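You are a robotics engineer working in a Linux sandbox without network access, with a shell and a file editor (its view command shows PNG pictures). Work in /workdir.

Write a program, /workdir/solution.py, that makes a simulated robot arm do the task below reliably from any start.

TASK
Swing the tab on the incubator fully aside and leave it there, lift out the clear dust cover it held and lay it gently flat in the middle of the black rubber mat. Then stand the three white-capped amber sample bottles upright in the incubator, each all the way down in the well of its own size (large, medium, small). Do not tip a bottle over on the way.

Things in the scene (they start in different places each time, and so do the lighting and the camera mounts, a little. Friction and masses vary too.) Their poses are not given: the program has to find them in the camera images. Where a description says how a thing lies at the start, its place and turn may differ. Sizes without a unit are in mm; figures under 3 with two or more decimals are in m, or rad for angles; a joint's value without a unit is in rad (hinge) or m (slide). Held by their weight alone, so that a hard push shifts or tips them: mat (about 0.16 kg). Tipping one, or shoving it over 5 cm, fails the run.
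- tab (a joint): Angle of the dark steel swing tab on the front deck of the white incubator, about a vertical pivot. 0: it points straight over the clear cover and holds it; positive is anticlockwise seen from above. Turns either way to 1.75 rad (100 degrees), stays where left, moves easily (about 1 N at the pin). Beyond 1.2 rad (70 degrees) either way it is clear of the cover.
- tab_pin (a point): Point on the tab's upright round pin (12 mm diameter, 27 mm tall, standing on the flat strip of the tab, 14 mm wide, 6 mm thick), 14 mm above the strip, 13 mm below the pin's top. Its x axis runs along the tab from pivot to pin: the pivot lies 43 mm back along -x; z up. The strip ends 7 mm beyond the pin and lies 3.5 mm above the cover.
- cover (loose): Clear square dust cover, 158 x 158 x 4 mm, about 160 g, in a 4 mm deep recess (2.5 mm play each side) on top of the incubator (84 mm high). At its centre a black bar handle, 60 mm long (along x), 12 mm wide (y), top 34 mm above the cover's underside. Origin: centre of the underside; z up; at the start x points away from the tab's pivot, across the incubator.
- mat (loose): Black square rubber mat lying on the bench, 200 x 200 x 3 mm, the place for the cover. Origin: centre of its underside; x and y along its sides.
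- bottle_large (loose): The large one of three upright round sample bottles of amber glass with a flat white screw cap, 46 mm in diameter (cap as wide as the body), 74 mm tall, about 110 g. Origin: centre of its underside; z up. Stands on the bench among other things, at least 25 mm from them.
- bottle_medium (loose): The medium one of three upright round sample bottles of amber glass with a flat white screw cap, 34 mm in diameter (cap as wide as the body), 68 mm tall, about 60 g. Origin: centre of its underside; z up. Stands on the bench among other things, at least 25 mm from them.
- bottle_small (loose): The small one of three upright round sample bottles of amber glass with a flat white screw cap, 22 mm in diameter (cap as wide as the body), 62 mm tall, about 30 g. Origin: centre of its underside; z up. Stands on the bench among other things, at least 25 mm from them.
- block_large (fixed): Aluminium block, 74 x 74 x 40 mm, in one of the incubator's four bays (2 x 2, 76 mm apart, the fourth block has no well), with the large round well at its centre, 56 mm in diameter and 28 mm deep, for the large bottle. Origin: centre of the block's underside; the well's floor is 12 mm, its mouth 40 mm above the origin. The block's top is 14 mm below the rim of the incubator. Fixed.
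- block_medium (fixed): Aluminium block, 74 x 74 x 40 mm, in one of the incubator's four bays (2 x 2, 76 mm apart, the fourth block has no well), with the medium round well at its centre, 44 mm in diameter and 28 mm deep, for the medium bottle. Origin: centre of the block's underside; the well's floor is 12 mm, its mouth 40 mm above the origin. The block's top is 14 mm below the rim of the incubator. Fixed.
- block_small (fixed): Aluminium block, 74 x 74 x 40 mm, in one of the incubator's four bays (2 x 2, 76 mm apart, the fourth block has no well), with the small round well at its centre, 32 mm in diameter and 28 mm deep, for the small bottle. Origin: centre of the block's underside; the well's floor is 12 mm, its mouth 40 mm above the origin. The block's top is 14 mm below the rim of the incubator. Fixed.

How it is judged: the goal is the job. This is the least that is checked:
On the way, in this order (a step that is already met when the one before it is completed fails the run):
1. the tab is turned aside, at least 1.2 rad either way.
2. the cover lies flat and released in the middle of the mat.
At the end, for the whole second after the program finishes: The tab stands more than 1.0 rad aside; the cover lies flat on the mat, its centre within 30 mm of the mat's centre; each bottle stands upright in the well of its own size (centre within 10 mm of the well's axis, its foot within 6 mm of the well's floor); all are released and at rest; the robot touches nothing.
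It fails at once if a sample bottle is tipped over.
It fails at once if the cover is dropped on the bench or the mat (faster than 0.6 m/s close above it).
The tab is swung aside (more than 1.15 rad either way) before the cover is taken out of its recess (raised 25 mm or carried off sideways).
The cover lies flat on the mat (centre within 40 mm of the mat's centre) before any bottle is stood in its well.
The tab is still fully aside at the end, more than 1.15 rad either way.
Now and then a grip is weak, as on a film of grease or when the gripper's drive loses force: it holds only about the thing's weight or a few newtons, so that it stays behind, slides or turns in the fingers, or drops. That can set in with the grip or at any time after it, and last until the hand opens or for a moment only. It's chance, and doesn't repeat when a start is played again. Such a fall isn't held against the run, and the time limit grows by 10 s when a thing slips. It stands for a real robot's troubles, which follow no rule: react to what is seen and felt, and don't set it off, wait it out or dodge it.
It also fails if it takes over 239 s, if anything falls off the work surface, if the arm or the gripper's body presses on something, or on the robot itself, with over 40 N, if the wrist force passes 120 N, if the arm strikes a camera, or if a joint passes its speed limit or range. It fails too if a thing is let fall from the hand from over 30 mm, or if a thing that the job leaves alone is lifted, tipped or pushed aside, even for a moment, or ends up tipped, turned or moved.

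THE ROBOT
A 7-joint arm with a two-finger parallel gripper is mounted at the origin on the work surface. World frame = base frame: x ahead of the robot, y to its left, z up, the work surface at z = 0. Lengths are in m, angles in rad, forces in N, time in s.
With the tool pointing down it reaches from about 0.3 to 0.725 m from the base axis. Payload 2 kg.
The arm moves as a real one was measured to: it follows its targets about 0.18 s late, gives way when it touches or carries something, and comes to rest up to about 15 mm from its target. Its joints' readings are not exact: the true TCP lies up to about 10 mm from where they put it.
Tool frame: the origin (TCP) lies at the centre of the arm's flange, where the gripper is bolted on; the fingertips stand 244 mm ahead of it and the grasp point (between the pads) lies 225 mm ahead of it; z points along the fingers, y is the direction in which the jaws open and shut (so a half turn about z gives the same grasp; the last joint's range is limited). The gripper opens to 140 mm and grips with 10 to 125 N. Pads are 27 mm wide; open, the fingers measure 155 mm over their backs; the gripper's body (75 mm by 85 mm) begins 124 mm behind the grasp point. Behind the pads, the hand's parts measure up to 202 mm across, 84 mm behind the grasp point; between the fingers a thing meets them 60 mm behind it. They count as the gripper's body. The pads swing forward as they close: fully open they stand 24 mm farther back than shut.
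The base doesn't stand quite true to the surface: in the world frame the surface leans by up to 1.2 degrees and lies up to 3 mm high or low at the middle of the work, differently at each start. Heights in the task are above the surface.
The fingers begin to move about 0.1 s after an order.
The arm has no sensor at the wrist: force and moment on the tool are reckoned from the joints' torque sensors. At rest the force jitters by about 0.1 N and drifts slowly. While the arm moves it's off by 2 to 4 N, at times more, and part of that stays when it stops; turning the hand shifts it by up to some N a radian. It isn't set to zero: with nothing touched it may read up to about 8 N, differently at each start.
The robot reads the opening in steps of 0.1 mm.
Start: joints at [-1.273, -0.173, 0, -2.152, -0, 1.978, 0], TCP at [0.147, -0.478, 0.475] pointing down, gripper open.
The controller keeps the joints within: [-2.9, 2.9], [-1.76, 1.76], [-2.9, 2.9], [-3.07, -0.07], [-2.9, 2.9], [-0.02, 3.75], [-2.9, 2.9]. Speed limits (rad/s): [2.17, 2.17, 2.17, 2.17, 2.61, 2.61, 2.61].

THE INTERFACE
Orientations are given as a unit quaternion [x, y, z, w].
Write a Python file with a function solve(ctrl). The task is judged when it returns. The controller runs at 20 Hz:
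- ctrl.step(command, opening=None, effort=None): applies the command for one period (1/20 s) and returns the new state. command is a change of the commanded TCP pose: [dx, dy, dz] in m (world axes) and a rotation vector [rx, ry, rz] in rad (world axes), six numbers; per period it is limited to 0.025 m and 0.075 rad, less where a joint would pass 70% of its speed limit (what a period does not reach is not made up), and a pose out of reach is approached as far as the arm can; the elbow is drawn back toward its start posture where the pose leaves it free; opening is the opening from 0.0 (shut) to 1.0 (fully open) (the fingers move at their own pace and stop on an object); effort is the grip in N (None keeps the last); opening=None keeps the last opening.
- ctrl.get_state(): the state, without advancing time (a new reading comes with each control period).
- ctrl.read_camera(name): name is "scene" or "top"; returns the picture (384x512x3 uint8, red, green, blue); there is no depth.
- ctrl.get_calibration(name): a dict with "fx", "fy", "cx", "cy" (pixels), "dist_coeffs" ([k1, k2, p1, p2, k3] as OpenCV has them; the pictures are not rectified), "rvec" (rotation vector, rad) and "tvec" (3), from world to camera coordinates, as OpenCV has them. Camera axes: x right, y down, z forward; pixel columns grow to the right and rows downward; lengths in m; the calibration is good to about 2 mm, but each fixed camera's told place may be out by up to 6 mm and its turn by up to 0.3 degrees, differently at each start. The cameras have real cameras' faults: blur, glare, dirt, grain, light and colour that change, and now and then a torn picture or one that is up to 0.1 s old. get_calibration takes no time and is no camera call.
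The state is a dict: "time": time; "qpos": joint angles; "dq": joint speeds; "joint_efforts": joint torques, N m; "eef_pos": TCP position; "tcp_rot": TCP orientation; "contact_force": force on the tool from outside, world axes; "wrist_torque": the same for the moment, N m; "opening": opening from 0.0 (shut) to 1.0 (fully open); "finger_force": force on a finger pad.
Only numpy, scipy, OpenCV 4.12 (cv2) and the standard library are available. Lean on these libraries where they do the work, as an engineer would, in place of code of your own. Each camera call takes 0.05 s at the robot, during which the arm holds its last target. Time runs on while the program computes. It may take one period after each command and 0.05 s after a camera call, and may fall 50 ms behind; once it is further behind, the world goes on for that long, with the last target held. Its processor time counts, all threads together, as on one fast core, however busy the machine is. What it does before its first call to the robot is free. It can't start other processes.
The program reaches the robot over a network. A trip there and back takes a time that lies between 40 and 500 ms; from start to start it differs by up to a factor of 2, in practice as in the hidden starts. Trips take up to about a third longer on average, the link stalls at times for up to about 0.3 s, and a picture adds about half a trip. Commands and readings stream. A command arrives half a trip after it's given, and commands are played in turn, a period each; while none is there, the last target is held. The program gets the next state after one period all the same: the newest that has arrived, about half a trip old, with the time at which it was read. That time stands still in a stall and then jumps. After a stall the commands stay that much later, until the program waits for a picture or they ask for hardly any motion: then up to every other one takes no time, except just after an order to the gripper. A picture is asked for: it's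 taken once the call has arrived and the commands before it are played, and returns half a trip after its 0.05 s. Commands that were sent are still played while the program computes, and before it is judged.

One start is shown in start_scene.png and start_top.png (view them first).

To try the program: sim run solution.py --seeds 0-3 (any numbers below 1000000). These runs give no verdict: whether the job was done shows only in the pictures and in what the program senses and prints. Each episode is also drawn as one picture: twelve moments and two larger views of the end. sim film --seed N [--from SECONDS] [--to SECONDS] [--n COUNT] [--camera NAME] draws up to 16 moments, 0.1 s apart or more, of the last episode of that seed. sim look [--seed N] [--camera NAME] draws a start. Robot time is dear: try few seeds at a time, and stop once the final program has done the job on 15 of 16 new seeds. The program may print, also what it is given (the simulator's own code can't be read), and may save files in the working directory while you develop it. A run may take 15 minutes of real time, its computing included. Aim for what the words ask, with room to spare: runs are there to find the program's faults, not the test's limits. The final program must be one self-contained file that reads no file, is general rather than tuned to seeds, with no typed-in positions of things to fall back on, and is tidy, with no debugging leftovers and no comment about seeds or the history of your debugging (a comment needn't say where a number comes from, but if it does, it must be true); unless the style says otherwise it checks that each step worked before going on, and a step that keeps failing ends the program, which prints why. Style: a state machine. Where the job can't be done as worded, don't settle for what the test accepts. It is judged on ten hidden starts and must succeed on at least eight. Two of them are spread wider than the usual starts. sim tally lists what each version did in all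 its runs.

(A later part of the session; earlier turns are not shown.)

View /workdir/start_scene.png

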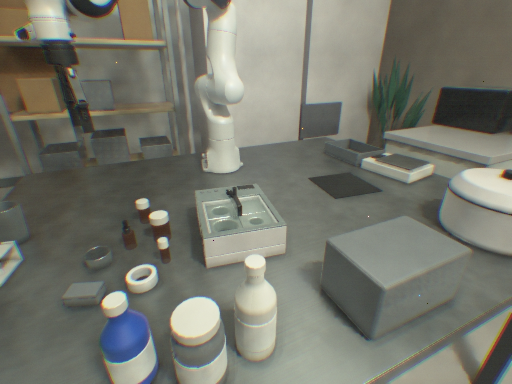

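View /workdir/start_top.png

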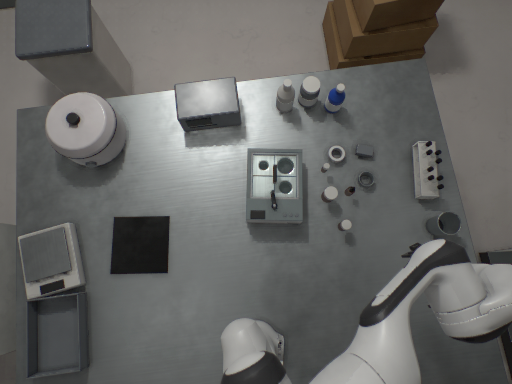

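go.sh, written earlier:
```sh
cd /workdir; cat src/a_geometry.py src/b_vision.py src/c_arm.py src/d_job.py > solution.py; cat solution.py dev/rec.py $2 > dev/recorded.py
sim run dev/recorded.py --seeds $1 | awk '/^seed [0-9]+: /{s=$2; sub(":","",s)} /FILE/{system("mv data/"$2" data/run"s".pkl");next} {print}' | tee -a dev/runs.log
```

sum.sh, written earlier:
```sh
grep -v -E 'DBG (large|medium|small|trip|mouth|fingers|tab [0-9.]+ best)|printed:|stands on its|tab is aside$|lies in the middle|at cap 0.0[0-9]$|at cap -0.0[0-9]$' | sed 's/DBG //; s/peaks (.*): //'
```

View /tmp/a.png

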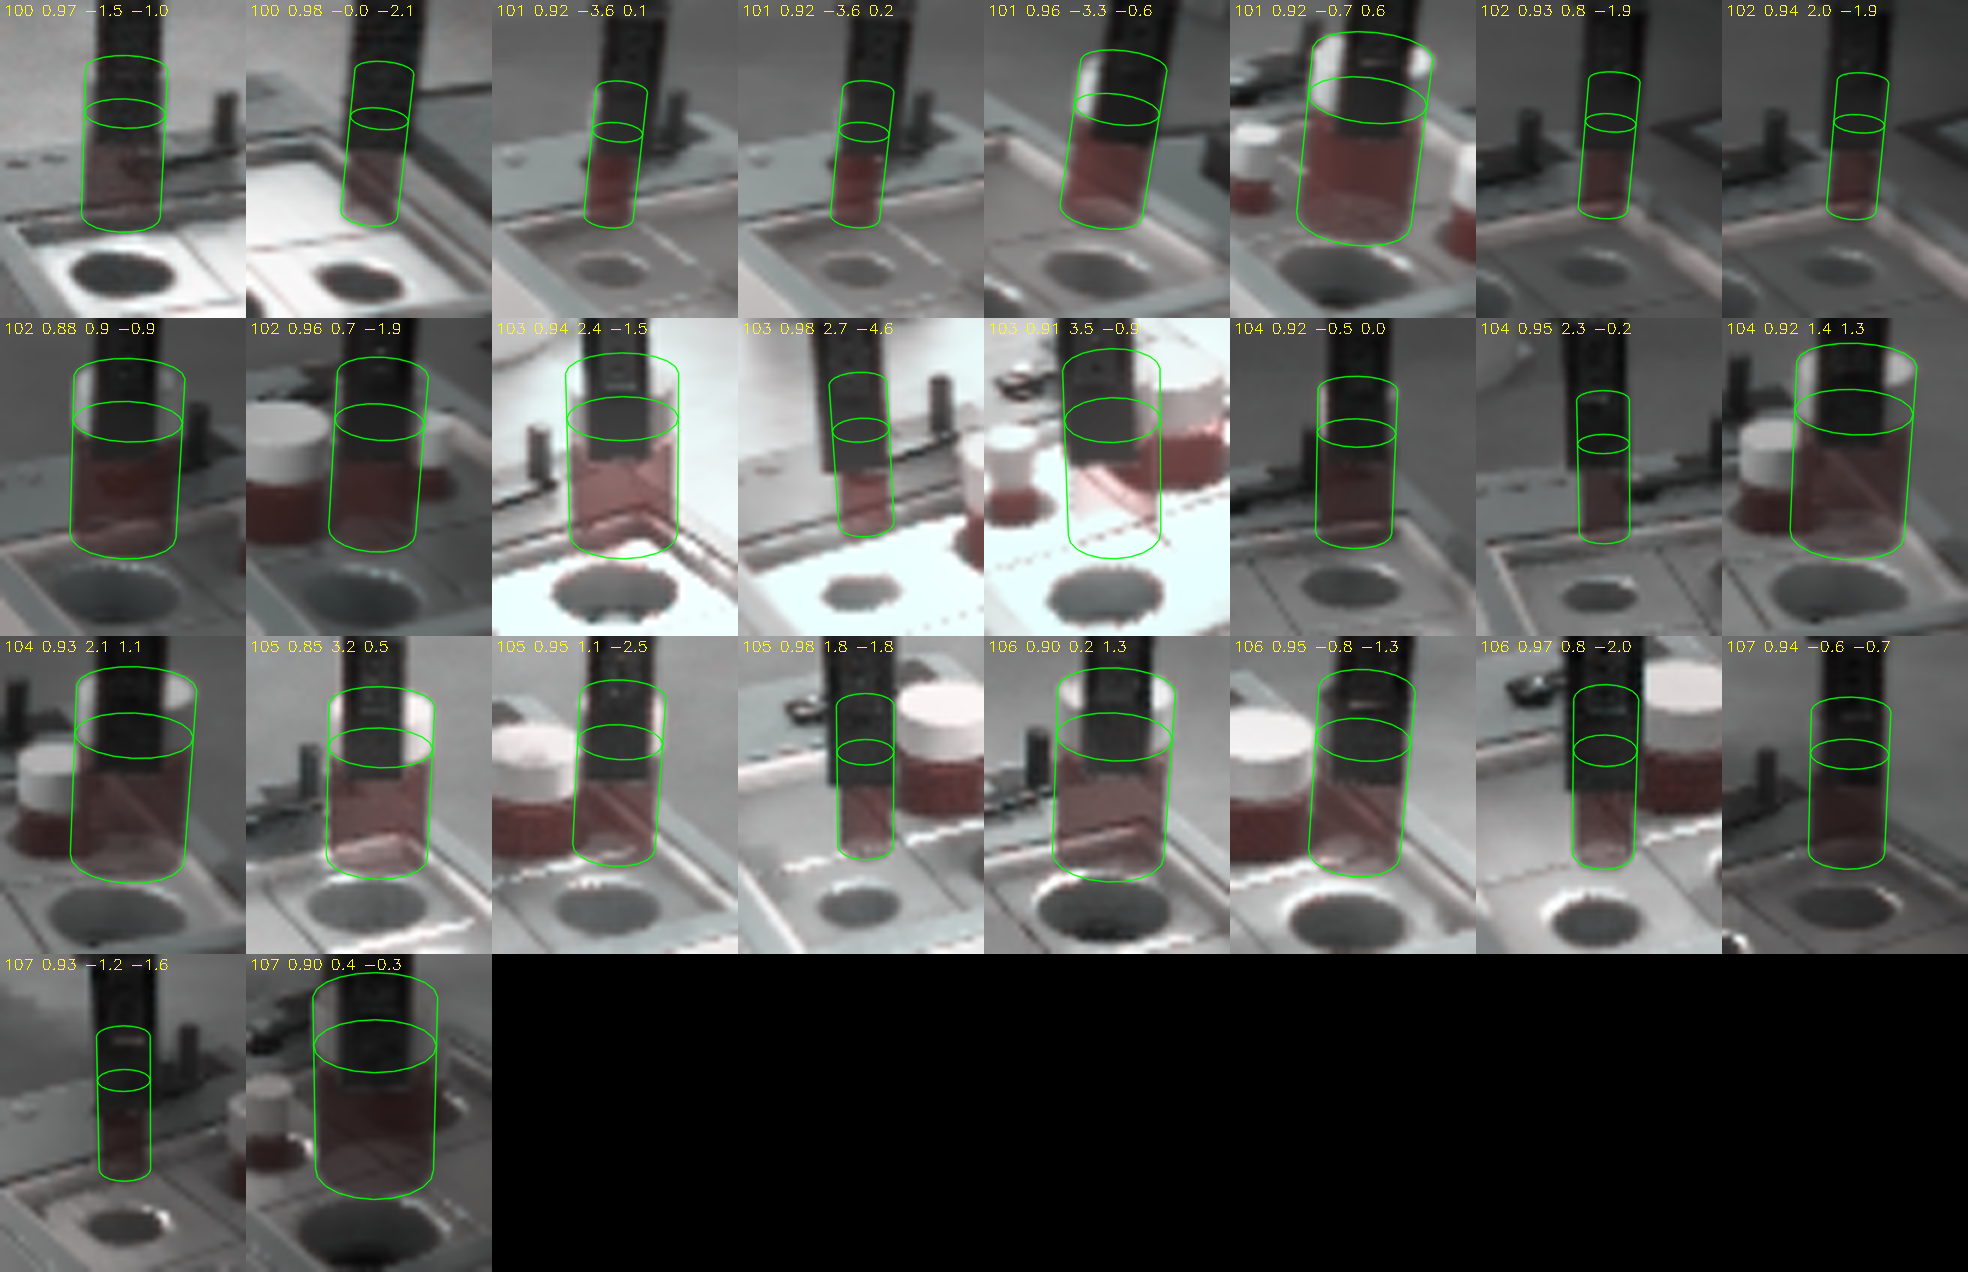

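```bash
cd /workdir; wc -l src/*; cat src/a_geometry.py src/c_arm.py; cat dev/go.sh dev/sum.sh
```

```bash
cd /workdir; cat src/d_job.py
```

```bash
cd /workdir; cat src/b_vision.py
```

```text
  175 src/a_geometry.py
  445 src/b_vision.py
  196 src/c_arm.py
  476 src/d_job.py
 1292 total
"""Open the incubator and stand the three sample bottles in their wells.

Survey  keeps one Kalman estimate of the cameras' errors, the joints' offsets, the bench's
        lean and the places of the things. Every sighting and every touch refines it.
Vision  finds things by fitting drawn models of them to the pictures.
Arm     moves the fingertips along straight lines, making up for the joints' friction.
Job     is the state machine.

Places are in the bench frame: the world frame, leaned so that the work surface is z = 0.
"""
import itertools
from collections import Counter, defaultdict, deque, namedtuple

import cv2
import numpy as np
from scipy.optimize import brentq, least_squares
from scipy.spatial.transform import Rotation
from scipy.special import expit

PERIOD = 0.05

# The incubator, in its own frame: origin under the middle of the cover, x away from the tab.
DECK = (-0.154, 0.096, -0.095, 0.095)
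DISPLAY = (-0.151, -0.121, 0.030, 0.080)
RIM_Z, LEDGE_Z, BLOCK_Z, FLOOR_Z = 0.084, 0.080, 0.070, 0.042
RECESS, OPENING = 0.0815, 0.076                     # half widths
BAYS = [(x, y) for x in (-0.038, 0.038) for y in (-0.038, 0.038)]
PIVOT_X, TAB_LENGTH = -0.107, 0.043
STRIP_Z, PIN_Z, PIN_WIDTH = 0.0935, 0.1205, 0.012   # heights of their tops
COVER_HALF, COVER_WEIGHT, HANDLE_HEIGHT, HANDLE_WIDTH = 0.079, 1.6, 0.034, 0.012
MAT_HALF, MAT_Z = 0.100, 0.003

Bottle = namedtuple("Bottle", "name radius height weight well")
BOTTLES = (Bottle("large", 0.023, 0.074, 1.1, 0.028),
           Bottle("medium", 0.017, 0.068, 0.6, 0.022),
           Bottle("small", 0.011, 0.062, 0.3, 0.016))
CAP_HEIGHT = 0.020

STROKE, FINGER_LENGTH, PAD_HALF, PAD_THICKNESS = 0.140, 0.244, 0.0135, 0.0075
LINKS = ((0, 0.333, 0), (0, 0, -1), (0, 0.316, 1), (0.0825, 0, 1),
         (-0.0825, 0.384, -1), (0, 0, 1), (0.088, 0.107, 1))    # a, d, twist in quarter turns


class Failure(Exception):
    """A step of the job did not work."""


# ---------------------------------------------------------------------------- geometry

def turn(vector):
    return cv2.Rodrigues(np.asarray(vector, float))[0]


def turn_between(goal, start):
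    return Rotation.from_matrix(goal @ start.T).as_rotvec()


def pointing_down(yaw):
    return turn([0, 0, yaw]) @ np.diag([1.0, -1.0, -1.0])


def placed(points, pose):
    """Points of a thing's own frame, with the thing at pose = (x, y, yaw)."""
    return np.asarray(points, float) @ turn([0, 0, pose[2]]).T + [pose[0], pose[1], 0]


def box(xs, ys, zs):
    return np.array(list(itertools.product(xs, ys, zs)), float)


def square(half, *zs):
    return box((-half, half), (-half, half), zs)


def cylinder(radius, *zs, at=(0, 0), sides=20):
    a = np.arange(sides) * 2 * np.pi / sides
    ring = np.c_[np.cos(a), np.sin(a)] * radius * (1 + (np.pi / sides) ** 2 / 3) + at
    return np.vstack([np.c_[ring, np.full(sides, z)] for z in zs])


def kinematics(q):
    """The flange's position, orientation and Jacobian."""
    pose, axes, origins = np.eye(4), [], []
    for (a, d, twist), angle in zip(LINKS, q):
        c, s, ct = np.cos(angle), np.sin(angle), 1 - abs(twist)
        pose = pose @ np.array([[c, -s, 0, a], [s * ct, c * ct, -twist, -d * twist],
                                [s * twist, c * twist, ct, d * ct], [0, 0, 0, 1]])
        axes.append(pose[:3, 2])
        origins.append(pose[:3, 3])
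    axes = np.array(axes)
    jacobian = np.vstack([np.cross(axes, pose[:3, 3] - np.array(origins)).T, axes.T])
    return pose[:3, 3], pose[:3, :3], jacobian


def pad_setback(gap):
    """How much farther back than shut the pads stand: they swing on 100 mm links."""
    return np.sqrt(0.1 ** 2 - 0.005 ** 2) - np.sqrt(0.1 ** 2 - (gap / 2 - 0.005) ** 2)


# ---------------------------------------------------------------------------- calibration

class Survey:
    """Extended Kalman filter over named blocks of unknowns."""

    MIDDLE = np.array([0.5, 0.0, 0.0])

    def __init__(self, calibrations):
        self.calibrations = calibrations
        self.x, self.cov, self.blocks = np.zeros(0), np.zeros((0, 0)), {}
        for camera in calibrations:                 # turn, place, focal length
            self.add(camera, np.zeros(7), [0.003] * 3 + [0.0035] * 3 + [0.003])
        self.add("bench", np.zeros(3), [0.01, 0.01, 0.002])
        self.add("joints", np.zeros(7), 0.005)

    def __getitem__(self, name):
        return self.x[self.blocks[name]].copy()

    def add(self, name, value, sigma):
        """Start a block, or start it afresh."""
        if name not in self.blocks:
            self.blocks[name] = slice(len(self.x), len(self.x) + len(value))
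            self.x, self.cov = np.r_[self.x, value], np.pad(self.cov, (0, len(value)))
        block = self.blocks[name]
        self.x[block] = value
        self.cov[block], self.cov[:, block] = 0, 0
        self.cov[block, block] = np.eye(len(value)) * np.square(sigma)

    def observe(self, predict, seen, sigma, gate=4.0):
        """Take in a measurement of predict(), unless it is too unlikely."""
        start, expected = self.x, np.ravel(predict())
        slopes = np.zeros((len(expected), len(start)))
        for i, nudge in enumerate(np.eye(len(start)) * 1e-5):
            self.x = start + nudge
            slopes[:, i] = (np.ravel(predict()) - expected) / 1e-5
        self.x = start
        surprise = np.ravel(seen) - expected
        weight = np.linalg.inv(slopes @ self.cov @ slopes.T + np.eye(len(expected)) * np.square(sigma))
        if surprise @ weight @ surprise > gate ** 2 + len(expected):
            return False
        gain = self.cov @ slopes.T @ weight
        self.x, self.cov = start + gain @ surprise, self.cov - gain @ slopes @ self.cov
        return True

    def bench_pose(self):
        roll, pitch, height = self["bench"]
        lean = turn([roll, pitch, 0])
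        return self.MIDDLE - lean @ self.MIDDLE + [0, 0, height], lean

    def view(self, camera):
        told, error = self.calibrations[camera], self[camera]
        origin, lean = self.bench_pose()
        rotation = turn(told["rvec"])
        place = -rotation.T @ told["tvec"] + error[3:6]
        return View(turn(error[:3]) @ rotation @ lean, lean.T @ (place - origin),
                    np.array([told["fx"], told["fy"]]) * (1 + error[6]), np.array([told["cx"], told["cy"]]))

    def hand(self, q):
        """Where the shut fingertips truly are at these joint readings, and how they are turned."""
        origin, lean = self.bench_pose()
        flange, rotation, _ = kinematics(q + self["joints"])
        return lean.T @ (flange + FINGER_LENGTH * rotation[:, 2] - origin), lean.T @ rotation


class View(namedtuple("View", "rotation place focal centre")):
    """A pinhole camera in the bench frame."""

    def pixels(self, points):
        local = (points - self.place) @ self.rotation.T
        return local[..., :2] / local[..., 2:] * self.focal + self.centre

    def sample(self, image, points):
        """The image's values at a two-dimensional array of points."""
        return cv2.remap(image, self.pixels(points).astype(np.float32), None, cv2.INTER_LINEAR,
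                         borderMode=cv2.BORDER_REPLICATE)


# ---------------------------------------------------------------------------- arm

class Arm:
    """Moves the fingertips in the bench frame.

    The arm is a soft spring toward its target, and its joints stick until that spring overcomes
    their friction. So the target is led ahead of the planned joints by just that torque. The
    figures below were fitted to logged moves.
    """

    JOINT_SPRING = np.array([38.0, 25, 43, 22, 29, 24, 10])
    TOOL_SPRING = np.array([400.0, 400, 400, 15, 15, 15])
    FRICTION = 0.92 * np.array([0.72, 1.0, 0.64, 1.15, 0.87, 0.44, 0.52])
    BIAS = np.array([0.06, 0.48, 0.15, 0.157, -0.07, -0.04, 0.137])
    ELBOW_PULL = 0.0375     # per period
    FORCE_LIMIT = 24.0
    PRESLIDE = 0.0008       # planned joint travel over which the friction lead builds up

    def __init__(self, ctrl, survey):
        self.ctrl, self.survey = ctrl, survey
        self.state = ctrl.get_state()
        self.planned = np.array(self.state["qpos"], float)
        self.target = self.planned.copy()           # mirrors the controller's joint target
        self.sent = kinematics(self.target)[:2]
        self.sliding = np.zeros(7)                  # share of each joint's friction being led
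        self.trim = np.zeros(7)                     # torque found wanting at the last stop
        self.load = 0.0
        self.trip = 0.6
        self.opening, self.effort = 1.0, 20.0
        self.held_gap = None                        # the gap on the thing in the hand, if any
        self.weakened = False                       # whether the present grip has lost force
        self.idle_force = np.array(self.state["contact_force"], float)
        self.forces = deque([self.idle_force], maxlen=5)
        self.pressed = False
        self.clock = self.last_order = self.state["time"]       # runs on when the link stalls

    @property
    def gap(self):
        return self.state["opening"] * STROKE

    @property
    def tip(self):
        return self.survey.hand(self.state["qpos"])[0]

    @property
    def force(self):
        """The force on the hand, without the brief spikes of a first touch."""
        return np.median(self.forces, axis=0) - self.idle_force

    def spring(self, jacobian):
        return jacobian.T @ (self.TOOL_SPRING[:, None] * jacobian) + np.diag(self.JOINT_SPRING)

    def plan(self, tip, rotation):
        """Advance the planned joints to a pose. The elbow drifts as its pull and friction let it."""
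        here, turned = self.survey.hand(self.planned)
        jacobian = kinematics(self.planned)[2]
        spin = turn_between(rotation, turned)
        change = np.linalg.pinv(jacobian) @ np.r_[tip - here - np.cross(spin, FINGER_LENGTH * turned[:, 2]), spin]
        elbow = np.linalg.svd(jacobian)[2][-1]
        lead = self.target - self.ELBOW_PULL * self.target[2] * elbow[2] * elbow - self.planned

        def sliding(drift):
            return np.clip(self.sliding + (change + drift * elbow) / self.PRESLIDE, -1, 1)

        drift = brentq(lambda d: elbow @ (self.JOINT_SPRING * (lead - d * elbow) + self.BIAS - self.trim
                                          - self.FRICTION * sliding(d)), -2, 2)
        self.sliding = sliding(drift)
        self.planned = self.planned + change + drift * elbow

    def step(self, tip, rotation):
        self.plan(tip, rotation)
        jacobian = kinematics(self.planned)[2]
        torque = self.FRICTION * self.sliding - self.BIAS + self.trim + jacobian[2] * self.load
        flange, turned, _ = kinematics(self.planned + np.linalg.solve(self.spring(jacobian), torque))
        command = np.r_[flange - self.sent[0], turn_between(turned, self.sent[1])]
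        command /= max(1, np.linalg.norm(command[:3]) / 0.024, np.linalg.norm(command[3:]) / 0.072,
                       np.abs(np.linalg.pinv(jacobian) @ command).max() / 0.065)
        self.sent = self.sent[0] + command[:3], turn(command[3:]) @ self.sent[1]
        for pull in (self.ELBOW_PULL, 0):
            flange, turned, jacobian = kinematics(self.target)
            elbow = -pull * self.target[2] * np.eye(7)[2]
            error = np.r_[self.sent[0] - flange, turn_between(self.sent[1], turned)]
            self.target = self.target + elbow + np.linalg.pinv(jacobian) @ (error - jacobian @ elbow)
        self.watch(self.ctrl.step(command, self.opening, self.effort))

    def watch(self, state):
        """Take in a new reading, and raise Failure if the hold is lost or the hand presses hard."""
        if state["time"] > self.state["time"]:
            self.forces.append(state["contact_force"])
        self.state, self.clock = state, max(self.clock + PERIOD, state["time"])
        if self.held_gap is not None:
            self.weakened |= state["finger_force"] < 0.7 * self.effort
            if abs(self.gap - self.held_gap) > 0.004:
                self.held_gap, self.load = None, 0.0
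                raise Failure("the fingers lost their hold")
        force = np.linalg.norm(self.force)
        if force > self.FORCE_LIMIT and not self.pressed:
            self.pressed = True
            raise Failure("the hand ran into something")
        self.pressed &= force > self.FORCE_LIMIT / 2

    def follow(self, path, duration, stop=None):
        """Run along path(0..1) -> (tip, rotation), gently at both ends, or until stop() says so."""
        for u in np.linspace(0, 1, max(int(duration / PERIOD), 4) + 1)[1:]:
            self.step(*path(u * u * (3 - 2 * u)))
            self.last_order = self.clock
            if stop and stop():
                return True
        return False

    def move(self, tip, rotation=None, speed=0.2, stop=None):
        start, turned = self.survey.hand(self.planned)
        way = np.asarray(tip) - start
        spin = np.zeros(3) if rotation is None else turn_between(rotation, turned)
        length = np.linalg.norm(way)
        if length > 0.15:
            self.trim = np.zeros(7)
        duration = max(length / speed, np.linalg.norm(spin) / 0.8, 2.5 * np.sqrt(length))
        nearest = min(np.hypot(*start[:2]), np.hypot(*tip[:2]))

        def path(u):
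            point = start + u * way
            point[:2] *= max(1, min(nearest, 0.42) / np.hypot(*point[:2]))      # keep away from the base
            return point, turn(u * spin) @ turned

        return self.follow(path, duration, stop)

    def rest(self, until=lambda: True):
        """Wait until the readings show that the last order has been played out."""
        pose, recent = self.survey.hand(self.planned), []
        earliest = self.last_order + self.trip + 0.2
        while self.state["time"] < earliest + 2:
            self.step(*pose)
            now, seen = self.state["time"], np.r_[self.tip, self.gap]
            recent.append((now, seen))
            before = [old for time, old in recent if time < now - 0.14]
            if now > earliest and before and np.linalg.norm(seen - before[-1]) < 0.0004 and until():
                return

    def adopt(self):
        """Plan on from where the arm truly is; what the friction can't account for becomes trim."""
        jacobian = kinematics(self.planned)[2]
        miss = np.linalg.pinv(jacobian) @ jacobian @ (self.state["qpos"] - self.planned)
        sliding = self.sliding - self.spring(jacobian) @ miss / self.FRICTION
        self.sliding = np.clip(sliding, -1, 1)
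        self.trim = np.clip(self.trim + (sliding - self.sliding) * self.FRICTION, -self.FRICTION, self.FRICTION)
        self.planned = self.planned + miss

    def settle(self, tip, rotation, tolerance=0.001):
        """Close in on a pose in free space."""
        for _ in range(4):
            self.rest()
            here, turned = self.survey.hand(self.state["qpos"])
            true_enough = np.linalg.norm(turn_between(rotation, turned)) < 0.015
            if np.linalg.norm((here - tip) * [1, 1, 0.6]) < tolerance and true_enough:
                return
            if np.linalg.norm(here - tip) > 0.012:
                break
            self.adopt()
            self.move(tip, None if true_enough else rotation, speed=0.05)
        self.rest()
        if np.linalg.norm(self.tip - tip) > tolerance + 0.003:
            raise Failure("the arm does not reach its target")

    def set_gap(self, gap, effort=20.0):
        self.opening, self.effort = gap / STROKE, effort
        self.held_gap, self.load = None, 0.0
        self.last_order = self.clock + 0.1

    def grip(self, width, effort):
        """Close on a thing of this width, and from then on watch that it stays between the pads."""
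        self.set_gap(0, effort)
        self.rest(until=lambda: self.gap < width + 0.002)
        if not -0.004 < self.gap - width < 0.002:
            raise Failure(f"the fingers closed to {self.gap * 1000:.0f} mm, not {width * 1000:.0f} mm")
        self.held_gap, self.weakened = self.gap, False

    def release(self, gap):
        self.set_gap(gap)
        self.rest(until=lambda: self.gap > gap - 0.004)
        if self.gap < gap - 0.004:
            raise Failure("the fingers do not open")

    def read_camera(self, camera, count):
        """Frames, one after another. How long they take tells how long the link's round trip is."""
        frames, times = [], []
        for _ in range(count):
            frames.append(self.ctrl.read_camera(camera))
            self.state = self.ctrl.get_state()
            times.append(self.state["time"])
        self.clock = times[-1]
        if count >= 3:
            self.trip = np.clip((np.diff(times).min() - PERIOD) / 1.5, 0.05, 0.7)
        return frames

cd /workdir; cat src/a_geometry.py src/b_vision.py src/c_arm.py src/d_job.py > solution.py; cat solution.py dev/rec.py $2 > dev/recorded.py
sim run dev/recorded.py --seeds $1 | awk '/^seed [0-9]+: /{s=$2; sub(":","",s)} /FILE/{system("mv data/"$2" data/run"s".pkl");next} {print}' | tee -a dev/runs.log
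grep -v -E 'DBG (large|medium|small|trip|mouth|fingers|tab [0-9.]+ best)|printed:|stands on its|tab is aside$|lies in the middle|at cap 0.0[0-9]$|at cap -0.0[0-9]$' | sed 's/DBG //; s/peaks (.*): //'
```

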